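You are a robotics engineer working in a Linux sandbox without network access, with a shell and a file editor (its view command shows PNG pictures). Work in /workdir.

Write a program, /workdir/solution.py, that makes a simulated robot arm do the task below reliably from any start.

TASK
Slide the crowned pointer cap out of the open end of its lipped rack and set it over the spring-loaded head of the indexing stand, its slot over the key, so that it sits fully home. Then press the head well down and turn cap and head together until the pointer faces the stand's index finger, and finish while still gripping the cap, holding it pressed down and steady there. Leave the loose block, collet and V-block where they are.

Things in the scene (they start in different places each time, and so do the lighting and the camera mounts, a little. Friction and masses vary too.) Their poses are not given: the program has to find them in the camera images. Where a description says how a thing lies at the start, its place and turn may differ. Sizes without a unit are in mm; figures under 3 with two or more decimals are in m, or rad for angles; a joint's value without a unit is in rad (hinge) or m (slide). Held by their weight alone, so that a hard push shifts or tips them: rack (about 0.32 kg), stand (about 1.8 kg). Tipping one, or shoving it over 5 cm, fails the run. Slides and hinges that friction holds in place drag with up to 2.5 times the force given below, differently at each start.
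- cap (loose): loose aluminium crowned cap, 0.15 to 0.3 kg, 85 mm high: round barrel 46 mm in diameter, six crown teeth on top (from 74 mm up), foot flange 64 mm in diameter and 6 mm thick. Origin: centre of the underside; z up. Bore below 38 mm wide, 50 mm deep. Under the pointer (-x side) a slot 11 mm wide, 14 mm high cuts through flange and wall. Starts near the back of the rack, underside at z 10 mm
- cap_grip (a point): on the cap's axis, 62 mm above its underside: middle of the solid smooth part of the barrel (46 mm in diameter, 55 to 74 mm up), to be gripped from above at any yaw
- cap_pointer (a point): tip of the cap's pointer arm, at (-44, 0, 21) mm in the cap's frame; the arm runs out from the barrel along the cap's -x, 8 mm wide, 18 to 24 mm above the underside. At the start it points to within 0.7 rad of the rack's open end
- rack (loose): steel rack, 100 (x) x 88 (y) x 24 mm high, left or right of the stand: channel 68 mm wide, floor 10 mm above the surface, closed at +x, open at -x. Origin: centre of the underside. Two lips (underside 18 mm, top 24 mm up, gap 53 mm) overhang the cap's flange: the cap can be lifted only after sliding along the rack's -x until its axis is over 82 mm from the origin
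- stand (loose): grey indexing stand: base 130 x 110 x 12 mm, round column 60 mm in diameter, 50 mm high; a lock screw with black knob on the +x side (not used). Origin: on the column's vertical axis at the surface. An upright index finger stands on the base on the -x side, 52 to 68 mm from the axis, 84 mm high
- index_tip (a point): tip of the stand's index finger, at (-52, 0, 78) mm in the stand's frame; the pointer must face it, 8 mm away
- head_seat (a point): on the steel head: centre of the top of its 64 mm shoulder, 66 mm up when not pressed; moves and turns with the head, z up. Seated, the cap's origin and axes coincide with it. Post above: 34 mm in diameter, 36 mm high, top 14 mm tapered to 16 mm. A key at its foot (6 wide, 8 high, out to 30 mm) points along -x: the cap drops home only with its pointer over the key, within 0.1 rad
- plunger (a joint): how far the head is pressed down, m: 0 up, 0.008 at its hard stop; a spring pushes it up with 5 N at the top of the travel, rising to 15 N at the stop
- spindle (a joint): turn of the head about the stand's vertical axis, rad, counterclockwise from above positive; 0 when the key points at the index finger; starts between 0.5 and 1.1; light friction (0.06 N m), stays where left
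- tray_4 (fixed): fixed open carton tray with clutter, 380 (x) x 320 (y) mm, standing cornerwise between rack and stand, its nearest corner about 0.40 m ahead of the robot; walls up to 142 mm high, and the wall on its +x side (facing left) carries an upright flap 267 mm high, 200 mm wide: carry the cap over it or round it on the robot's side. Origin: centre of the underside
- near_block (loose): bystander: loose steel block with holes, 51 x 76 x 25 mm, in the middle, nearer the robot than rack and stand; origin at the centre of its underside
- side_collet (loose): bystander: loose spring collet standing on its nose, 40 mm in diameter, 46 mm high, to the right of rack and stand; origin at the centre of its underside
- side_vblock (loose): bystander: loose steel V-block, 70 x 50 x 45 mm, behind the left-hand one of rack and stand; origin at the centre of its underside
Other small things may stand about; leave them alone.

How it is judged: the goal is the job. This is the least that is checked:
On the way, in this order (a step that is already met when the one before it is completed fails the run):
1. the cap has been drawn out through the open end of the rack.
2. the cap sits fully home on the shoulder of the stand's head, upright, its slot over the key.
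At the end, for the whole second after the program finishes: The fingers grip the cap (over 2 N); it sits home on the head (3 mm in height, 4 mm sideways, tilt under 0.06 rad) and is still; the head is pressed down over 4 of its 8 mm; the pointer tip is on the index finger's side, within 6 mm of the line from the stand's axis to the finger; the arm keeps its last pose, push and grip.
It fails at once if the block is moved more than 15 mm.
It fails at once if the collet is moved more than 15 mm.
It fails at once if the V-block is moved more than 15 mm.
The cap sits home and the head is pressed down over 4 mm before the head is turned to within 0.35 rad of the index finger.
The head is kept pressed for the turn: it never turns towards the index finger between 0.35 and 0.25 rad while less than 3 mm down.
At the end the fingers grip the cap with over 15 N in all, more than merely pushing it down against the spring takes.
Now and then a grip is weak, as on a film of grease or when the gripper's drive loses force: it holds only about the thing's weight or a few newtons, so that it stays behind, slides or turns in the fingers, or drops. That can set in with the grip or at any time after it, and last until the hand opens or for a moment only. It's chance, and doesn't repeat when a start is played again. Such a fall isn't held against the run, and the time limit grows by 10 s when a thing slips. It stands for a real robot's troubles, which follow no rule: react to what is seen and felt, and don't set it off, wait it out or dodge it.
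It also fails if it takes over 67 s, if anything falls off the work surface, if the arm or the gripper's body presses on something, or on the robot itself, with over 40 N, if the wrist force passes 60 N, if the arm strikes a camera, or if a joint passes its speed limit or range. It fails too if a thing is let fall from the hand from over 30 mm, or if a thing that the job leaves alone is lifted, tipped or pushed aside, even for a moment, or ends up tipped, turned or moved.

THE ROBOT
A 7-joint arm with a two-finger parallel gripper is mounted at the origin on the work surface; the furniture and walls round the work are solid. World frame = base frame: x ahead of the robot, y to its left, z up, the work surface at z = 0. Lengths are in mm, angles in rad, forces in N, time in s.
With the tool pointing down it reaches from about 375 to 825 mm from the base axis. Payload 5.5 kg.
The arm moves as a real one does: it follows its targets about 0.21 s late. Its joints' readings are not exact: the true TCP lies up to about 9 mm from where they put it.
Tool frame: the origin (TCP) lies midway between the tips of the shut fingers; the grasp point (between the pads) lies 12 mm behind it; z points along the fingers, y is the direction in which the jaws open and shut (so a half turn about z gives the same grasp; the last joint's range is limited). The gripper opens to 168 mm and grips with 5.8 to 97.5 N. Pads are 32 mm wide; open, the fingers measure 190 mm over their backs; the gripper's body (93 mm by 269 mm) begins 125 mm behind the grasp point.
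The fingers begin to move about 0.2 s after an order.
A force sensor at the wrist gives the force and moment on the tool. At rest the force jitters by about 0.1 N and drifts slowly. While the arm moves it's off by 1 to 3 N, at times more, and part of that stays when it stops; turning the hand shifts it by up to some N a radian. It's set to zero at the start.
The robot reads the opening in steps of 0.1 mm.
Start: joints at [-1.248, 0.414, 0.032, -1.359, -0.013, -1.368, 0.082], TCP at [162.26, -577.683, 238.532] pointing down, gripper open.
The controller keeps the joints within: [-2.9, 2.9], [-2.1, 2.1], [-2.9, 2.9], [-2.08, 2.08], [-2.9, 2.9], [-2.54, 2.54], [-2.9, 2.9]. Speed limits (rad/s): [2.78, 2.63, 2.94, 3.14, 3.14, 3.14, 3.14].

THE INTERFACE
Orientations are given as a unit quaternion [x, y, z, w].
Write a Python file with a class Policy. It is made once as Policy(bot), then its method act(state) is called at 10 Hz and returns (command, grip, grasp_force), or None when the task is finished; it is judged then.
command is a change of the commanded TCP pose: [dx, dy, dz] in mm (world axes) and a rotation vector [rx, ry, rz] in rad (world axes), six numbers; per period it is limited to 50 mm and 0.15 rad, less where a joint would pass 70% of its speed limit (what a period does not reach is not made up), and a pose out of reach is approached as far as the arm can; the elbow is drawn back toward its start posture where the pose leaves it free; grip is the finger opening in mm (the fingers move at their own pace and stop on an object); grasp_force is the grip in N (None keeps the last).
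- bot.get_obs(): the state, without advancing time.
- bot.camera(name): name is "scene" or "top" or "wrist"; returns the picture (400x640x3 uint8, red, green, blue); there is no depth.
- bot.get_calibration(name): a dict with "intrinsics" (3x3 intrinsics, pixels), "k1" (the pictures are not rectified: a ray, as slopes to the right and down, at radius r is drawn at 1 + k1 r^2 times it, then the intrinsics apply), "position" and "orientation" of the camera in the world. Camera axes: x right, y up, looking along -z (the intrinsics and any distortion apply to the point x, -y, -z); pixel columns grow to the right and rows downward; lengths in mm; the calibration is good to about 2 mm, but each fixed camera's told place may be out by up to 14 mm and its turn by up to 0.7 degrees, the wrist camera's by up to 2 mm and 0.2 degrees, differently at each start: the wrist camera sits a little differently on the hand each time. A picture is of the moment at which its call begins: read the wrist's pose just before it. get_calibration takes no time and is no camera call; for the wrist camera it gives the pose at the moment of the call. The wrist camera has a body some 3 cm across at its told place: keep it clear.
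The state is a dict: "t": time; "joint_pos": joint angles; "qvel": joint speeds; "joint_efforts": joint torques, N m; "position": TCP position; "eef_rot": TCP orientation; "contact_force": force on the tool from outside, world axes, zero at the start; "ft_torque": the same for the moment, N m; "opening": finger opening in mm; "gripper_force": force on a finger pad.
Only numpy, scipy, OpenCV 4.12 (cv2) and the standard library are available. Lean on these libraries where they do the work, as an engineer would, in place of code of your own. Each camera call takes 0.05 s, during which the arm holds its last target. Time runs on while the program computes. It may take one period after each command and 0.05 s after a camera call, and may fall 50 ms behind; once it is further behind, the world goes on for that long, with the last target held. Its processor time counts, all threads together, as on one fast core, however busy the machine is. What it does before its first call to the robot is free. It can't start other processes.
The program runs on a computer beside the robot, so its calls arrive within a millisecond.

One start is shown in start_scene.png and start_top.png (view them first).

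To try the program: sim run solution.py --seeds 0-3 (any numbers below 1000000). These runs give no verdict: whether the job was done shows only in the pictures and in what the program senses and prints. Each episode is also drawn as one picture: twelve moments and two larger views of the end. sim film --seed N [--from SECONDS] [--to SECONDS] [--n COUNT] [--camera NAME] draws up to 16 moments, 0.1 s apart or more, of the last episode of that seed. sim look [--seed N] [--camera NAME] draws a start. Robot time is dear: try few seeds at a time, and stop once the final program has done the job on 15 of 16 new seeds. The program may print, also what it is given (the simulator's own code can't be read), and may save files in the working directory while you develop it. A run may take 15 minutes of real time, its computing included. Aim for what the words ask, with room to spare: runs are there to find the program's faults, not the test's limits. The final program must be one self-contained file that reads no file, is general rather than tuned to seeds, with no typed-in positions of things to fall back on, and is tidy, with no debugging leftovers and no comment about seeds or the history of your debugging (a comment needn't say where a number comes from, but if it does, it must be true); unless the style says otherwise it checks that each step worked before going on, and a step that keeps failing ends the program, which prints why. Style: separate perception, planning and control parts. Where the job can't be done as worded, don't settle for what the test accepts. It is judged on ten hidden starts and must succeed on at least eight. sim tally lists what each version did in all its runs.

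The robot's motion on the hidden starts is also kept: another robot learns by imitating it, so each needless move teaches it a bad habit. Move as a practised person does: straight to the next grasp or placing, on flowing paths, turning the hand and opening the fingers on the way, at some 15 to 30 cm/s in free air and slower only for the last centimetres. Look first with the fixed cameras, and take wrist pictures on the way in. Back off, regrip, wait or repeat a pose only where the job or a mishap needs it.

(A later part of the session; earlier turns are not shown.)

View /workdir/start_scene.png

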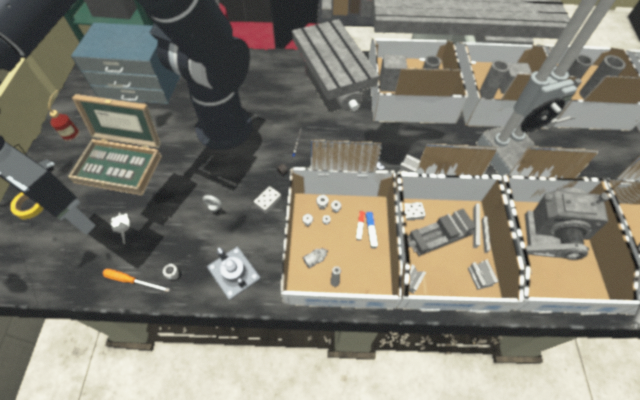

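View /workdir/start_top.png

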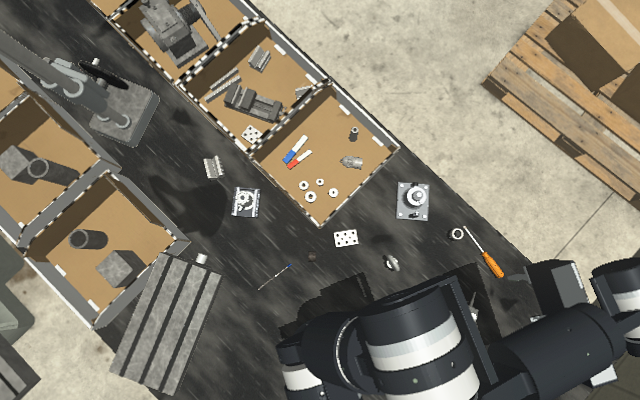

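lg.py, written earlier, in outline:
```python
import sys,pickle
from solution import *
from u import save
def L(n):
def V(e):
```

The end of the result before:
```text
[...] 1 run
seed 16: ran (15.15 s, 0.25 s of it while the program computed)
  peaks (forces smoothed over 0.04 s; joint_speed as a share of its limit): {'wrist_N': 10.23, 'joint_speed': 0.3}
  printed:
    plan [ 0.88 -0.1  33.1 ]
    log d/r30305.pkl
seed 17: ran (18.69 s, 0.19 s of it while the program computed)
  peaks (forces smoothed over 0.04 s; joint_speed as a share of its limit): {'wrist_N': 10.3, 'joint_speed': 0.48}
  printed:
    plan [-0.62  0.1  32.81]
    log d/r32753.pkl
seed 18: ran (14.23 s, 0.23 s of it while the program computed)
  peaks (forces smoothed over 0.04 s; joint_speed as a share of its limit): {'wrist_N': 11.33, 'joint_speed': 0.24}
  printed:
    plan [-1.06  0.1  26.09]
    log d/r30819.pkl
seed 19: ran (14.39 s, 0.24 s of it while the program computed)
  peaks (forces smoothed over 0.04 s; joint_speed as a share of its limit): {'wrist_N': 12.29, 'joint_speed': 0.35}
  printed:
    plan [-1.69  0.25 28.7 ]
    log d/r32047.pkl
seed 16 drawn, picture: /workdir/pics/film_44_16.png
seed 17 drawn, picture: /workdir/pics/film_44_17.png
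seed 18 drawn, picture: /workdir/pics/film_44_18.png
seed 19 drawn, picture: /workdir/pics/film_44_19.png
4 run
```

```bash
cd /workdir; python3 lg.py 32468 12.5 19|cut -c1-150; python3 lg.py 31936 11.5 19.5|cut -c1-150; python3 - <<'E'
from lg import *
log=L(31936)
for a,b in zip(log,log[1:]):
    if 8.5<b['st']['t']<12.5 : print('%.2f'%b['st']['t'],b['st']['joint_pos'],b['st']['joint_pos']-a['st']['joint_pos'],b['hand'])
E
```

```text
82 12.62 seat/foll h 529.4 -292.3 203.1 0.54 |e 6.4 -12.4 -1.8 |F 2.0 -1.7 -2.1 |o45.2 g80 |S 541.1 -313.4 1.3 0.35 k0.98 |H -0.7 1.7 -61.6 0.76 (-0.5
83 12.78 seat/foll h 529.8 -294.4 200.4 0.54 |e 5.8 -10.4 0.9 |F 2.1 -1.1 -2.1 |o45.2 g80 |S 541.1 -313.5 0.9 0.35 k0.98 |H -0.7 1.7 -61.6 0.76 (-0.5 
84 12.93 seat/foll h 531.1 -298.5 198.9 0.54 |e 4.5 -6.4 2.4 |F 2.4 -2.2 -1.9 |o45.2 g80 |S 541.1 -313.6 0.7 0.35 k0.98 |H -0.7 1.7 -61.6 0.76 (-0.5 1
85 13.07 seat/foll h 532.6 -301.6 199.6 0.54 |e 2.9 -3.4 1.8 |F 2.3 -1.4 -2.2 |o45.2 g80 |S 541.0 -313.7 0.5 0.35 k0.98 |H -0.6 1.7 -61.6 0.76 (-0.4 1
86 13.22 seat/foll h 533.9 -303.4 200.5 0.54 |e 7.8 -10.2 -12.0 |F 1.9 -1.6 -1.9 |o45.2 g80 |S 541.0 -313.7 0.3 0.35 k0.98 |H -0.6 1.7 -61.6 0.76 (-0.
87 13.38 seat/foll h 536.0 -305.5 200.1 0.55 |e 6.5 -9.3 -25.8 |F 0.8 -0.4 -1.3 |o45.2 g80 |S 541.1 -313.7 0.2 0.35 k0.98 |H -0.6 1.7 -61.6 0.76 (-0.3
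88 13.53 seat/foll h 540.9 -311.6 192.5 0.55 |e 1.6 -3.2 -31.4 |F 1.7 -1.9 -1.0 |o45.2 g80 |S 541.0 -313.8 0.1 0.35 k0.98 |H -0.6 1.7 -61.6 0.75 (-0.4
89 13.68 seat/foll h 543.2 -315.4 178.1 0.56 |e -0.8 0.5 -28.5 |F 2.2 -2.3 -1.8 |o45.2 g80 |S 540.9 -313.8 -0.1 0.35 k0.98 |H -0.6 1.7 -61.6 0.75 (-0.
90 13.82 seat/foll h 541.8 -314.5 163.1 0.56 |e 0.6 -0.4 -21.2 |F 1.8 -2.8 -3.1 |o45.2 g80 |S 540.9 -313.8 -0.2 0.35 k0.98 |H -0.6 1.7 -61.6 0.76 (-0.
91 13.97 seat/foll h 541.8 -314.3 151.9 0.56 |e 0.5 -0.6 -13.9 |F 1.0 -1.6 -2.1 |o45.2 g80 |S 540.9 -313.8 -0.3 0.35 k0.98 |H -0.6 1.7 -61.6 0.76 (-0.
92 14.12 seat/foll h 542.0 -314.4 143.8 0.56 |e 0.3 -0.4 -8.5 |F 3.4 -2.1 -1.7 |o45.2 g80 |S 540.9 -313.7 -0.3 0.35 k0.98 |H -0.6 1.7 -61.6 0.76 (-0.5
93 14.28 seat/foll h 541.9 -314.5 138.7 0.56 |e 0.4 -0.3 -5.9 |F 4.7 -1.3 -1.5 |o45.2 g80 |S 540.9 -313.6 -0.4 0.35 k0.98 |H -0.6 1.7 -61.6 0.76 (-0.5
94 14.43 seat/foll h 541.9 -314.4 134.5 0.56 |e 0.5 -0.3 -4.0 |F 5.8 -2.2 -1.4 |o45.2 g80 |S 540.9 -313.6 -0.5 0.35 k0.98 |H -0.6 1.7 -61.6 0.75 (-0.5
95 14.57 seat/foll h 541.2 -314.2 130.8 0.56 |e 1.0 -0.5 -2.2 |F 6.1 -2.5 -1.5 |o45.2 g80 |S 540.8 -313.5 -0.5 0.35 k0.98 |H -0.6 1.7 -61.6 0.75 (-0.5
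96 14.72 seat/foll h 541.1 -314.2 129.1 0.56 |e 1.0 -0.5 -2.3 |F 5.4 -2.1 -1.3 |o45.2 g80 |S 540.6 -313.5 -0.6 0.35 k0.98 |H -0.6 1.7 -61.6 0.75 (-0.5
97 14.88 press h 541.2 -314.2 128.1 0.56 |e 0.7 -0.4 -3.1 |F 4.4 -1.4 1.6 |o45.2 g80 |S 540.5 -313.4 -0.6 0.35 k0.97 |H -0.6 1.7 -61.6 0.75 (-0.5 1.6 
98 15.03 press h 541.2 -314.2 126.8 0.56 |e 0.5 -0.3 -3.4 |F 4.0 -1.0 3.2 |o45.2 g80 |S 540.4 -313.4 -0.7 0.35 k0.97 |H -0.6 1.7 -61.6 0.76 (-0.5 1.7 
99 15.18 press h 541.2 -314.2 125.1 0.56 |e 0.5 -0.3 -2.3 |F 4.0 -1.2 5.3 |o45.2 g80 |S 540.3 -313.4 -0.7 0.35 k0.97 |H -0.5 1.7 -61.6 0.76 (-0.4 1.7 
100 15.32 press h 541.2 -314.3 123.7 0.56 |e 0.4 -0.3 -1.3 |F 3.9 -1.0 6.6 |o45.2 g80 |S 540.3 -313.4 -0.8 0.35 k0.97 |H -0.5 1.7 -61.6 0.76 (-0.5 1.7
101 15.47 press h 541.3 -314.3 123.0 0.56 |e 0.4 -0.2 -0.8 |F 4.1 -0.9 7.6 |o45.2 g80 |S 540.2 -313.4 -0.8 0.35 k0.97 |H -0.5 1.7 -61.6 0.76 (-0.5 1.7
102 15.62 turn_to_i h 541.3 -314.3 122.5 0.56 |e 0.3 -0.2 -0.4 |F 4.0 -1.1 8.2 |o45.2 g80 |S 540.2 -313.4 -0.8 0.35 k0.97 |H -0.5 1.7 -61.6 0.76 (-0.5
103 15.78 turn_to_i h 541.3 -314.3 122.3 0.56 |e 0.2 -0.3 -0.3 |F 4.0 -0.9 8.3 |o45.2 g80 |S 540.2 -313.4 -0.9 0.35 k0.97 |H -0.5 1.7 -61.6 0.76 (-0.5
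104 15.93 turn_to_i h 541.4 -314.3 122.1 0.55 |e -0.0 -0.3 -0.1 |F 3.9 -1.0 8.7 |o45.2 g80 |S 540.2 -313.3 -0.9 0.35 k0.97 |H -0.5 1.7 -61.6 0.76 (-0.
105 16.07 turn_to_i h 541.4 -315.0 121.7 0.50 |e -0.2 0.2 0.4 |F 3.3 -2.2 10.1 |o45.2 g80 |S 540.2 -313.3 -0.9 0.35 k0.97 |H -0.5 1.7 -61.6 0.76 (-0.6
106 16.23 turn_to_i h 541.4 -315.5 121.5 0.42 |e -0.4 0.7 0.8 |F 5.7 -1.3 10.5 |o45.2 g80 |S 540.2 -313.2 -0.9 0.35 k0.97 |H -0.5 1.7 -61.6 0.76 (-0.5
107 16.38 turn_to_i h 541.0 -315.6 121.7 0.32 |e -0.1 1.0 0.6 |F 5.6 1.9 9.6 |o45.2 g80 |S 540.2 -312.9 -1.0 0.35 k0.97 |H -0.5 1.7 -61.6 0.76 (-0.7 1
108 16.52 turn_to_i h 540.9 -315.3 121.9 0.21 |e -0.0 0.9 0.5 |F 6.1 1.7 9.5 |o45.2 g80 |S 540.4 -312.7 -1.0 0.35 k0.97 |H -0.5 1.7 -61.6 0.76 (-0.6 1
109 16.68 turn_to_i h 541.2 -315.0 122.0 0.10 |e -0.2 0.8 0.6 |F 4.5 -0.3 10.6 |o45.2 g80 |S 540.6 -312.4 -1.0 0.35 k0.97 |H -0.5 1.7 -61.6 0.76 (-0.6
110 16.82 turn_to_i h 541.5 -314.8 122.2 -0.01 |e -0.4 1.0 0.5 |F 3.8 -0.7 9.5 |o45.2 g80 |S 540.9 -312.0 -1.1 0.35 k0.97 |H -0.6 1.7 -61.6 0.76 (-0.6
111 16.98 turn_to_i h 541.5 -314.5 122.6 -0.13 |e -0.3 1.1 -0.1 |F 4.1 -2.9 7.9 |o45.2 g80 |S 541.2 -311.7 -1.1 0.35 k0.97 |H -0.6 1.7 -61.6 0.76 (-0.
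112 17.12 turn_to_i h 541.9 -314.4 124.2 -0.23 |e -0.5 1.3 -1.8 |F 1.7 -3.2 6.8 |o45.2 g80 |S 541.5 -311.3 -1.1 0.35 k0.97 |H -0.6 1.7 -61.6 0.76 (-0.
113 17.27 recover h 542.1 -314.2 125.2 -0.33 |e 0.0 0.0 3.5 |F 1.5 -3.0 6.1 |o45.2 g80 |S 541.9 -311.1 -1.2 0.35 k0.97 |H -0.6 1.7 -61.6 0.76 (-0.8 1.
114 17.43 recover/w h 541.9 -314.1 125.1 -0.37 |e 0.3 -0.1 3.6 |F 4.8 -0.9 6.0 |o45.2 g80 |S 542.1 -310.9 -1.2 0.35 k0.97 |H -0.6 1.7 -61.6 0.76 (-0.9
115 17.57 recover/w h 542.4 -314.2 125.9 -0.35 |e -0.3 0.1 2.7 |F 2.2 0.9 4.0 |o45.2 g80 |S 542.2 -310.8 -1.2 0.35 k0.97 |H -0.6 1.7 -61.6 0.76 (-0.8 
116 17.73 recover/w h 542.0 -314.7 127.8 -0.34 |e 0.1 0.6 0.9 |F -0.0 -2.0 0.2 |o58.7 g0 |S 542.3 -310.8 -1.2 0.35 k0.97
117 17.88 recover/w h 541.5 -314.7 128.0 -0.34 |e 0.7 0.6 0.7 |F 0.7 -1.7 -0.5 |o85.1 g0 |S 542.3 -310.8 -1.3 0.35 k0.97 |C 542.9 -310.1 66.6 0.43
118 18.02 pick/foll h 541.2 -313.8 127.8 -0.34 |e 1.2 1.0 0.8 |F 0.7 -1.7 0.0 |o87.8 g0 |S 542.4 -310.8 -1.3 0.35 k0.97 |C 543.0 -310.1 66.6 0.43
119 18.23 pick/foll h 541.1 -313.5 128.0 -0.34 |e 1.9 3.4 -0.2 |F 0.4 -2.1 -0.2 |o88.0 g0 |S 542.4 -310.8 -1.3 0.35 k0.97 |C 543.0 -310.1 66.6 0.43
120 18.38 pick/foll h 539.0 -311.2 127.4 -0.33 |e 4.0 1.1 0.2 |F -1.2 -0.8 -0.7 |o88.0 g0 |S 542.4 -310.8 -1.3 0.35 k0.97 |C 543.0 -310.1 66.6 0.43
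121 18.53 pick/wait h 542.4 -310.0 129.1 -0.33 |e 0.6 -0.1 -1.5 |F 1.3 -2.1 0.3 |o88.0 g0 |S 542.5 -310.8 -1.3 0.35 k0.97 |C 543.1 -310.1 66.6 0.42
122 18.68 pick/wait h 542.6 -309.9 126.9 -0.32 |e 0.4 -0.2 0.7 |F 0.8 -1.7 -1.0 |o88.0 g0 |S 542.5 -310.8 -1.4 0.35 k0.97 |C 543.1 -310.2 66.5 0.42
123 18.83 pick h 541.7 -309.8 125.9 -0.32 |e 1.3 -0.3 1.6 |F 0.3 -1.8 -0.9 |o74.5 g0 |S 542.5 -310.8 -1.4 0.35 k0.97 |C 543.2 -310.2 66.5 0.42
124 18.98 press h 542.1 -310.0 125.2 -0.32 |e -0.7 -0.6 0.5 |F 2.0 -3.0 0.3 |o45.3 g80 |S 542.5 -310.8 -1.4 0.35 k0.97 |C 543.2 -310.2 66.5 0.42 |H 1.
75 11.60 seat/foll h 516.1 -311.7 221.1 0.29 |e 24.2 -42.9 -31.8 |F -1.6 -1.0 0.1 |o45.2 g80 |S 538.9 -353.9 6.4 -0.15 k1.10 |H -0.8 2.2 -62.0 0.61 (-
76 11.75 seat/foll h 529.4 -335.2 209.5 0.31 |e 10.4 -20.4 -33.4 |F -2.0 -2.8 -0.9 |o45.2 g80 |S 537.5 -353.9 5.8 -0.15 k1.10 |H -0.8 2.3 -62.0 0.61 (
77 11.90 seat/foll h 534.5 -343.8 196.3 0.33 |e 4.2 -11.5 -33.4 |F -4.6 -1.0 -2.9 |o45.2 g80 |S 536.6 -353.2 5.5 -0.15 k1.10 |H -0.8 2.3 -62.0 0.61 (-
78 12.05 seat/foll h 538.5 -348.6 183.8 0.33 |e -0.4 -6.5 -32.9 |F -2.5 -1.0 -0.7 |o45.2 g80 |S 536.2 -353.0 4.7 -0.15 k1.10 |H -0.8 2.3 -62.0 0.61 (-
79 12.20 seat/foll h 537.0 -349.2 168.6 0.33 |e 0.6 -5.5 -24.7 |F -2.4 -1.8 -1.0 |o45.2 g80 |S 535.8 -352.7 4.0 -0.15 k1.10 |H -0.8 2.3 -62.0 0.61 (-0
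80 12.35 seat/foll h 536.1 -350.5 155.6 0.33 |e 1.2 -4.0 -15.3 |F -1.0 -3.3 1.9 |o45.2 g80 |S 535.6 -352.5 3.5 -0.15 k1.10 |H -0.8 2.3 -62.0 0.61 (-0.
81 12.50 seat/foll h 536.3 -351.9 147.7 0.33 |e 0.9 -2.4 -10.1 |F -0.0 -3.3 -1.7 |o45.2 g80 |S 535.7 -352.4 3.1 -0.15 k1.10 |H -0.8 2.3 -62.0 0.61 (-0
82 12.65 seat/foll h 535.4 -351.4 142.1 0.33 |e 1.4 -2.5 -7.0 |F 0.9 -3.4 -1.5 |o45.2 g80 |S 535.1 -351.7 2.7 -0.15 k1.10 |H -0.8 2.3 -62.0 0.61 (-0.8
83 12.80 seat/foll h 534.9 -351.1 137.6 0.33 |e 1.5 -2.3 -4.7 |F 1.1 -2.8 -1.4 |o45.2 g80 |S 534.5 -351.2 2.4 -0.15 k1.10 |H -0.8 2.3 -62.0 0.61 (-0.8
84 12.95 seat/foll h 534.2 -350.7 134.0 0.33 |e 1.7 -2.2 -3.0 |F 1.1 -3.1 -1.7 |o45.2 g80 |S 534.0 -350.6 2.1 -0.15 k1.10 |H -0.8 2.3 -62.0 0.61 (-0.7
85 13.10 seat/foll h 534.1 -350.6 133.0 0.33 |e 1.2 -1.8 -3.8 |F 0.4 -2.8 -1.0 |o45.2 g80 |S 533.6 -350.3 1.8 -0.14 k1.10 |H -0.8 2.3 -62.0 0.61 (-0.8
86 13.25 seat/foll h 534.1 -350.6 132.0 0.33 |e 0.9 -1.5 -4.6 |F 0.4 -3.0 -1.0 |o45.2 g80 |S 533.3 -350.1 1.7 -0.14 k1.10 |H -0.8 2.3 -62.0 0.61 (-0.8
87 13.40 press h 534.1 -350.6 130.6 0.33 |e 0.5 -1.2 -4.6 |F -0.0 -2.2 2.3 |o45.2 g80 |S 533.1 -349.9 1.5 -0.14 k1.10 |H -0.8 2.3 -62.0 0.61 (-0.8 2.4
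88 13.55 press h 534.1 -350.6 129.0 0.33 |e 0.4 -1.1 -4.0 |F 0.6 -2.8 3.9 |o45.2 g80 |S 533.0 -349.8 1.4 -0.14 k1.10 |H -0.8 2.3 -62.0 0.61 (-0.6 2.3 
89 13.70 press h 534.0 -350.6 127.7 0.33 |e 0.4 -1.0 -3.1 |F 1.6 -3.9 5.4 |o45.2 g80 |S 532.9 -349.7 1.4 -0.14 k1.10 |H -0.8 2.3 -62.0 0.61 (-0.8 2.5 
90 13.85 press h 534.0 -350.6 126.8 0.33 |e 0.4 -1.0 -2.3 |F 2.0 -3.6 6.7 |o45.2 g80 |S 532.8 -349.6 1.3 -0.14 k1.10 |H -0.8 2.3 -62.0 0.61 (-0.8 2.5 
91 14.00 press h 534.0 -350.6 126.3 0.33 |e 0.3 -0.9 -1.8 |F 1.9 -3.6 7.6 |o45.2 g80 |S 532.8 -349.6 1.2 -0.14 k1.10 |H -0.8 2.3 -62.0 0.61 (-0.8 2.5 
92 14.15 press h 534.0 -350.6 126.1 0.33 |e 0.3 -0.9 -1.7 |F 2.2 -3.6 7.5 |o45.2 g80 |S 532.8 -349.5 1.2 -0.14 k1.09 |H -0.8 2.3 -62.0 0.61 (-0.8 2.5 
93 14.30 press h 534.0 -350.6 126.1 0.33 |e 0.3 -0.9 -1.8 |F 2.2 -3.9 7.5 |o45.2 g80 |S 532.7 -349.5 1.1 -0.14 k1.09 |H -0.8 2.3 -62.0 0.61 (-0.8 2.5 
94 14.45 press h 534.0 -350.6 126.1 0.33 |e 0.3 -0.9 -1.7 |F 2.3 -3.8 7.6 |o45.2 g80 |S 532.7 -349.5 1.1 -0.14 k1.09 |H -0.8 2.4 -62.0 0.61 (-0.8 2.5 
95 14.60 press h 534.0 -350.6 126.1 0.33 |e 0.2 -0.8 -1.7 |F 2.3 -4.0 7.7 |o45.2 g80 |S 532.7 -349.4 1.0 -0.14 k1.09 |H -0.8 2.4 -62.0 0.61 (-0.9 2.5 
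96 14.75 press h 534.0 -350.6 126.1 0.33 |e 0.2 -0.8 -1.6 |F 2.4 -4.2 7.8 |o45.2 g80 |S 532.7 -349.4 1.0 -0.14 k1.09 |H -0.8 2.4 -62.0 0.61 (-0.8 2.5 
97 14.90 press h 534.0 -350.6 126.1 0.33 |e 0.2 -0.8 -1.7 |F 2.4 -4.1 7.6 |o45.2 g80 |S 532.7 -349.4 1.0 -0.14 k1.09 |H -0.8 2.4 -62.0 0.61 (-0.8 2.5 
98 15.05 press h 534.0 -350.6 126.1 0.33 |e 0.2 -0.8 -1.7 |F 2.5 -4.2 7.7 |o45.2 g80 |S 532.7 -349.4 1.0 -0.14 k1.09 |H -0.8 2.4 -62.0 0.61 (-0.8 2.5 
99 15.20 press h 534.0 -350.6 126.1 0.33 |e 0.2 -0.8 -1.7 |F 2.5 -4.2 7.5 |o45.2 g80 |S 532.7 -349.4 1.0 -0.14 k1.09 |H -0.8 2.4 -62.0 0.61 (-0.9 2.5 
100 15.35 press h 534.0 -350.6 126.2 0.33 |e 0.2 -0.8 -1.7 |F 2.5 -4.2 7.7 |o45.2 g80 |S 532.7 -349.4 0.9 -0.14 k1.09 |H -0.8 2.4 -62.0 0.61 (-0.8 2.5
101 15.50 press h 534.0 -350.6 126.1 0.33 |e 0.2 -0.8 -1.6 |F 2.6 -4.2 7.8 |o45.2 g80 |S 532.7 -349.4 0.9 -0.14 k1.09 |H -0.8 2.4 -62.0 0.61 (-0.8 2.5
102 15.65 press h 534.0 -350.6 126.2 0.33 |e 0.2 -0.8 -1.7 |F 2.5 -4.2 7.5 |o45.2 g80 |S 532.7 -349.4 0.9 -0.14 k1.09 |H -0.8 2.4 -62.0 0.61 (-0.8 2.5
103 15.80 press h 534.0 -350.6 126.2 0.33 |e 0.2 -0.8 -1.7 |F 2.5 -4.2 7.7 |o45.2 g80 |S 532.7 -349.4 0.9 -0.14 k1.09 |H -0.8 2.4 -62.0 0.61 (-0.9 2.5
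104 15.95 press h 534.0 -350.6 126.2 0.33 |e 0.2 -0.8 -1.6 |F 2.7 -4.4 7.7 |o45.2 g80 |S 532.7 -349.4 0.9 -0.14 k1.09 |H -0.8 2.4 -62.0 0.61 (-0.8 2.5
105 16.10 press h 534.1 -350.6 126.2 0.33 |e 0.2 -0.8 -1.7 |F 2.6 -4.2 7.6 |o45.2 g80 |S 532.7 -349.4 0.8 -0.14 k1.09 |H -0.8 2.4 -62.0 0.61 (-0.8 2.5
106 16.25 press h 534.1 -350.6 126.3 0.33 |e 0.2 -0.8 -1.7 |F 2.7 -4.2 7.5 |o45.2 g80 |S 532.7 -349.4 0.8 -0.14 k1.09 |H -0.8 2.4 -62.0 0.61 (-0.8 2.5
107 16.40 recover h 534.1 -350.6 126.3 0.33 |e 0.0 0.0 3.7 |F 2.5 -4.1 7.5 |o45.2 g80 |S 532.7 -349.4 0.8 -0.14 k1.09 |H -0.8 2.4 -62.0 0.61 (-0.8 2.5
108 16.55 recover/w h 534.2 -350.6 126.8 0.33 |e -0.1 0.0 3.2 |F 1.0 -2.3 6.1 |o45.2 g80 |S 532.7 -349.4 0.8 -0.14 k1.09 |H -0.8 2.4 -62.0 0.61 (-0.9 
109 16.70 recover/w h 534.5 -350.6 129.5 0.33 |e -0.4 -0.0 0.5 |F -1.2 -2.0 3.9 |o45.2 g80 |S 532.7 -349.4 0.8 -0.14 k1.09 |H -0.8 2.4 -62.0 0.61 (-0.
110 16.85 recover/w h 533.3 -349.3 130.4 0.33 |e 0.8 -1.3 -0.5 |F -2.4 -1.2 0.2 |o58.6 g0 |S 532.7 -349.4 0.8 -0.14 k1.09
111 17.00 recover/w h 532.8 -348.9 130.3 0.33 |e 1.3 -1.7 -0.3 |F -2.4 -1.2 0.0 |o85.0 g0 |S 532.7 -349.4 0.8 -0.14 k1.09 |C 532.7 -347.0 68.6 0.93
112 17.15 pick/foll h 532.8 -348.9 130.5 0.33 |e 0.8 -0.5 -0.6 |F -2.3 -1.2 0.1 |o87.8 g0 |S 532.8 -349.4 0.7 -0.14 k1.09 |C 532.8 -347.1 68.6 0.93
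113 17.36 pick/foll h 532.7 -348.9 130.8 0.33 |e 0.0 1.8 -1.0 |F -2.6 -1.1 -0.2 |o88.0 g0 |S 532.8 -349.4 0.7 -0.14 k1.09 |C 532.8 -347.1 68.6 0.93
114 17.51 pick/foll h 528.0 -348.9 131.1 0.32 |e 4.6 1.8 -1.4 |F -5.2 -2.6 -1.5 |o88.0 g0 |S 532.6 -349.4 0.7 -0.14 k1.09 |C 532.5 -347.1 68.6 0.93
115 17.66 pick/foll h 530.0 -345.5 132.6 0.31 |e 2.7 -1.5 -3.0 |F -3.2 -0.3 0.4 |o88.0 g0 |S 532.7 -349.4 0.7 -0.14 k1.09 |C 532.8 -347.0 68.6 0.93
116 17.81 pick/wait h 532.9 -343.6 130.9 0.31 |e -0.1 -3.4 -1.2 |F -1.2 -0.7 0.2 |o88.0 g0 |S 532.8 -349.3 0.7 -0.14 k1.09 |C 532.9 -346.9 68.6 0.94
117 17.96 pick/wait h 532.4 -344.2 129.6 0.31 |e 0.3 -2.8 0.1 |F -2.2 -0.7 0.7 |o88.0 g0 |S 532.9 -349.3 0.7 -0.14 k1.09 |C 533.0 -346.8 68.6 0.94
118 18.11 pick h 531.6 -346.6 130.5 0.31 |e 1.1 -0.4 -0.8 |F -2.7 -1.0 0.3 |o74.5 g0 |S 533.0 -349.3 0.7 -0.14 k1.09 |C 533.1 -346.8 68.7 0.94
119 18.26 press h 531.4 -348.1 131.0 0.30 |e -0.0 -2.4 -3.2 |F 0.4 -3.9 3.0 |o45.3 g80 |S 533.1 -349.2 0.8 -0.14 k1.09 |C 533.1 -346.8 68.7 0.94 |H 2.
120 18.41 press h 532.7 -347.1 130.6 0.31 |e -0.9 -5.7 -4.1 |F -2.2 -5.6 2.5 |o45.3 g80 |S 533.1 -349.1 0.8 -0.14 k1.09 |H 2.4 3.1 -62.4 0.63 (2.4 3.1
121 18.56 press h 532.1 -348.0 128.8 0.31 |e -0.2 -4.7 -2.9 |F -1.9 0.3 4.5 |o45.3 g80 |S 533.1 -349.0 0.8 -0.14 k1.09 |H 2.4 3.1 -62.4 0.63 (2.3 3.2 
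122 18.71 press h 530.8 -349.9 126.8 0.31 |e 1.1 -2.7 -1.1 |F -1.0 0.6 7.1 |o45.3 g80 |S 533.1 -348.9 0.8 -0.14 k1.09 |H 2.4 3.1 -62.4 0.63 (2.2 3.0 -
123 18.86 turn_to_i h 530.9 -350.3 126.3 0.31 |e 1.0 -2.2 -0.7 |F -1.8 1.4 7.9 |o45.3 g80 |S 533.1 -348.8 0.8 -0.14 k1.09 |H 2.4 3.1 -62.4 0.63 (2.2 3
124 19.01 turn_to_i h 531.1 -350.6 126.1 0.31 |e 0.6 -1.8 -0.6 |F -2.7 1.1 8.2 |o45.2 g80 |S 533.1 -348.8 0.9 -0.14 k1.09 |H 2.4 3.1 -62.4 0.63 (2.1 2
125 19.16 turn_to_i h 531.2 -350.7 126.0 0.31 |e 0.2 -1.5 -0.6 |F -2.6 -0.2 8.6 |o45.3 g80 |S 533.1 -348.7 0.9 -0.14 k1.09 |H 2.3 3.1 -62.4 0.62 (2.2 
126 19.31 turn_to_i h 530.9 -350.9 125.9 0.27 |e 0.1 -1.0 -0.6 |F -1.2 1.6 8.5 |o45.3 g80 |S 533.1 -348.6 0.9 -0.14 k1.09 |H 2.3 3.1 -62.4 0.62 (2.2 3
127 19.46 turn_to_i h 530.4 -350.6 125.3 0.18 |e 0.3 -0.8 -0.1 |F 1.3 3.5 8.3 |o45.2 g80 |S 533.2 -348.5 0.9 -0.14 k1.09 |H 2.3 3.1 -62.4 0.62 (2.2 2.
8.60 [ 0.73  0.36  0.07 -1.74 -0.2  -1.05  1.62] [-0.   -0.04 -0.    0.01  0.01 -0.05 -0.04] [457.44 309.34 150.47  -0.72   0.15]
8.75 [ 0.73  0.3   0.06 -1.75 -0.19 -1.07  1.55] [-0.01 -0.06 -0.01 -0.02  0.01 -0.02 -0.07] [450.99 293.63 174.46  -0.68   0.15]
8.90 [ 0.71  0.23  0.04 -1.8  -0.18 -1.08  1.46] [-0.01 -0.07 -0.02 -0.05  0.01 -0.01 -0.09] [438.76 264.78 192.26  -0.62   0.15]
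9.05 [ 0.7   0.15  0.02 -1.86 -0.17 -1.09  1.35] [-0.01 -0.08 -0.02 -0.05  0.01 -0.01 -0.11] [425.56 232.93 208.3   -0.56   0.15]
9.20 [ 0.69  0.08 -0.01 -1.9  -0.15 -1.1   1.24] [-0.01 -0.07 -0.03 -0.04  0.01 -0.01 -0.11] [412.34 201.5  222.99  -0.49   0.15]
9.35 [ 0.68  0.01 -0.05 -1.94 -0.15 -1.12  1.12] [-0.01 -0.07 -0.03 -0.04  0.01 -0.02 -0.12] [398.63 168.91 237.71  -0.43   0.15]
9.50 [ 0.67 -0.06 -0.09 -1.96 -0.14 -1.15  0.99] [-0.01 -0.07 -0.04 -0.03  0.01 -0.03 -0.13] [385.04 136.06 252.61  -0.36   0.15]
9.65 [ 0.66 -0.13 -0.13 -1.98 -0.14 -1.18  0.86] [-0.01 -0.06 -0.05 -0.02  0.   -0.03 -0.13] [372.81 103.82 266.23  -0.29   0.15]
9.80 [ 0.65 -0.18 -0.19 -1.99 -0.14 -1.2   0.73] [-0.01 -0.05 -0.05 -0.01  0.   -0.02 -0.13] [364.24  72.8  276.22  -0.23   0.15]
9.95 [ 0.63 -0.2  -0.25 -1.99 -0.14 -1.22  0.6 ] [-0.01 -0.03 -0.06 -0.    0.   -0.01 -0.13] [359.4   42.89 280.77  -0.17   0.15]
10.10 [ 0.62 -0.21 -0.31 -1.98 -0.13 -1.22  0.46] [-0.01 -0.01 -0.06  0.    0.   -0.   -0.14] [355.87  13.48 280.83  -0.12   0.15]
10.25 [ 0.61 -0.21 -0.38 -1.97 -0.12 -1.22  0.32] [-0.01  0.   -0.07  0.02  0.01 -0.   -0.14] [356.42 -14.68 282.8   -0.06   0.15]
10.40 [ 0.59 -0.18 -0.47 -1.94 -0.1  -1.22  0.16] [-0.02  0.03 -0.08  0.03  0.02  0.   -0.16] [358.82 -43.16 282.33  -0.01   0.15]
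10.55 [ 0.56 -0.12 -0.56 -1.89 -0.05 -1.2  -0.02] [-0.03  0.07 -0.1   0.05  0.05  0.02 -0.18] [369.97 -72.15 278.22   0.03   0.15]
10.70 [ 0.51 -0.01 -0.65 -1.83  0.04 -1.17 -0.23] [-0.06  0.11 -0.09  0.06  0.09  0.02 -0.21] [ 386.45 -102.25  271.59    0.07    0.15]
10.85 [ 0.4   0.11 -0.7  -1.77  0.15 -1.16 -0.44] [-0.1   0.12 -0.05  0.07  0.1   0.01 -0.21] [ 406.44 -134.08  264.31    0.11    0.15]
11.00 [ 0.26  0.21 -0.69 -1.7   0.23 -1.16 -0.63] [-0.14  0.1   0.01  0.07  0.09  0.   -0.19] [ 428.62 -171.05  256.76    0.14    0.15]
11.15 [ 0.11  0.3  -0.65 -1.63  0.29 -1.17 -0.78] [-0.15  0.09  0.04  0.07  0.06 -0.01 -0.15] [ 452.67 -208.02  248.63    0.18    0.15]
11.30 [-0.02  0.37 -0.59 -1.55  0.33 -1.18 -0.9 ] [-0.13  0.07  0.06  0.08  0.04 -0.02 -0.12] [ 474.97 -243.51  239.96    0.22    0.15]
11.45 [-0.14  0.44 -0.53 -1.47  0.35 -1.2  -0.99] [-0.12  0.07  0.06  0.08  0.02 -0.02 -0.09] [ 496.69 -278.96  231.05    0.25    0.15]
11.60 [-0.24  0.5  -0.48 -1.39  0.36 -1.22 -1.05] [-0.1   0.06  0.06  0.08  0.01 -0.02 -0.07] [ 516.13 -311.71  221.11    0.29    0.15]
11.75 [-0.31  0.55 -0.43 -1.34  0.36 -1.22 -1.1 ] [-0.07  0.05  0.05  0.05  0.   -0.01 -0.04] [ 529.37 -335.19  209.5     0.31    0.15]
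11.90 [-0.34  0.57 -0.4  -1.33  0.36 -1.21 -1.12] [-0.04  0.02  0.03  0.01 -0.    0.01 -0.02] [ 534.53 -343.79  196.29    0.33    0.15]
12.05 [-0.36  0.58 -0.37 -1.34  0.36 -1.19 -1.12] [-0.02  0.01  0.02 -0.01 -0.01  0.03 -0.01] [ 538.51 -348.57  183.85    0.33    0.15]
12.20 [-0.37  0.59 -0.36 -1.36  0.35 -1.16 -1.13] [-0.01  0.01  0.02 -0.02 -0.01  0.03 -0.  ] [ 536.97 -349.23  168.63    0.33    0.15]
12.35 [-0.38  0.6  -0.34 -1.38  0.35 -1.13 -1.13] [-0.01  0.01  0.02 -0.02 -0.01  0.03 -0.  ] [ 536.14 -350.53  155.58    0.33    0.15]
```

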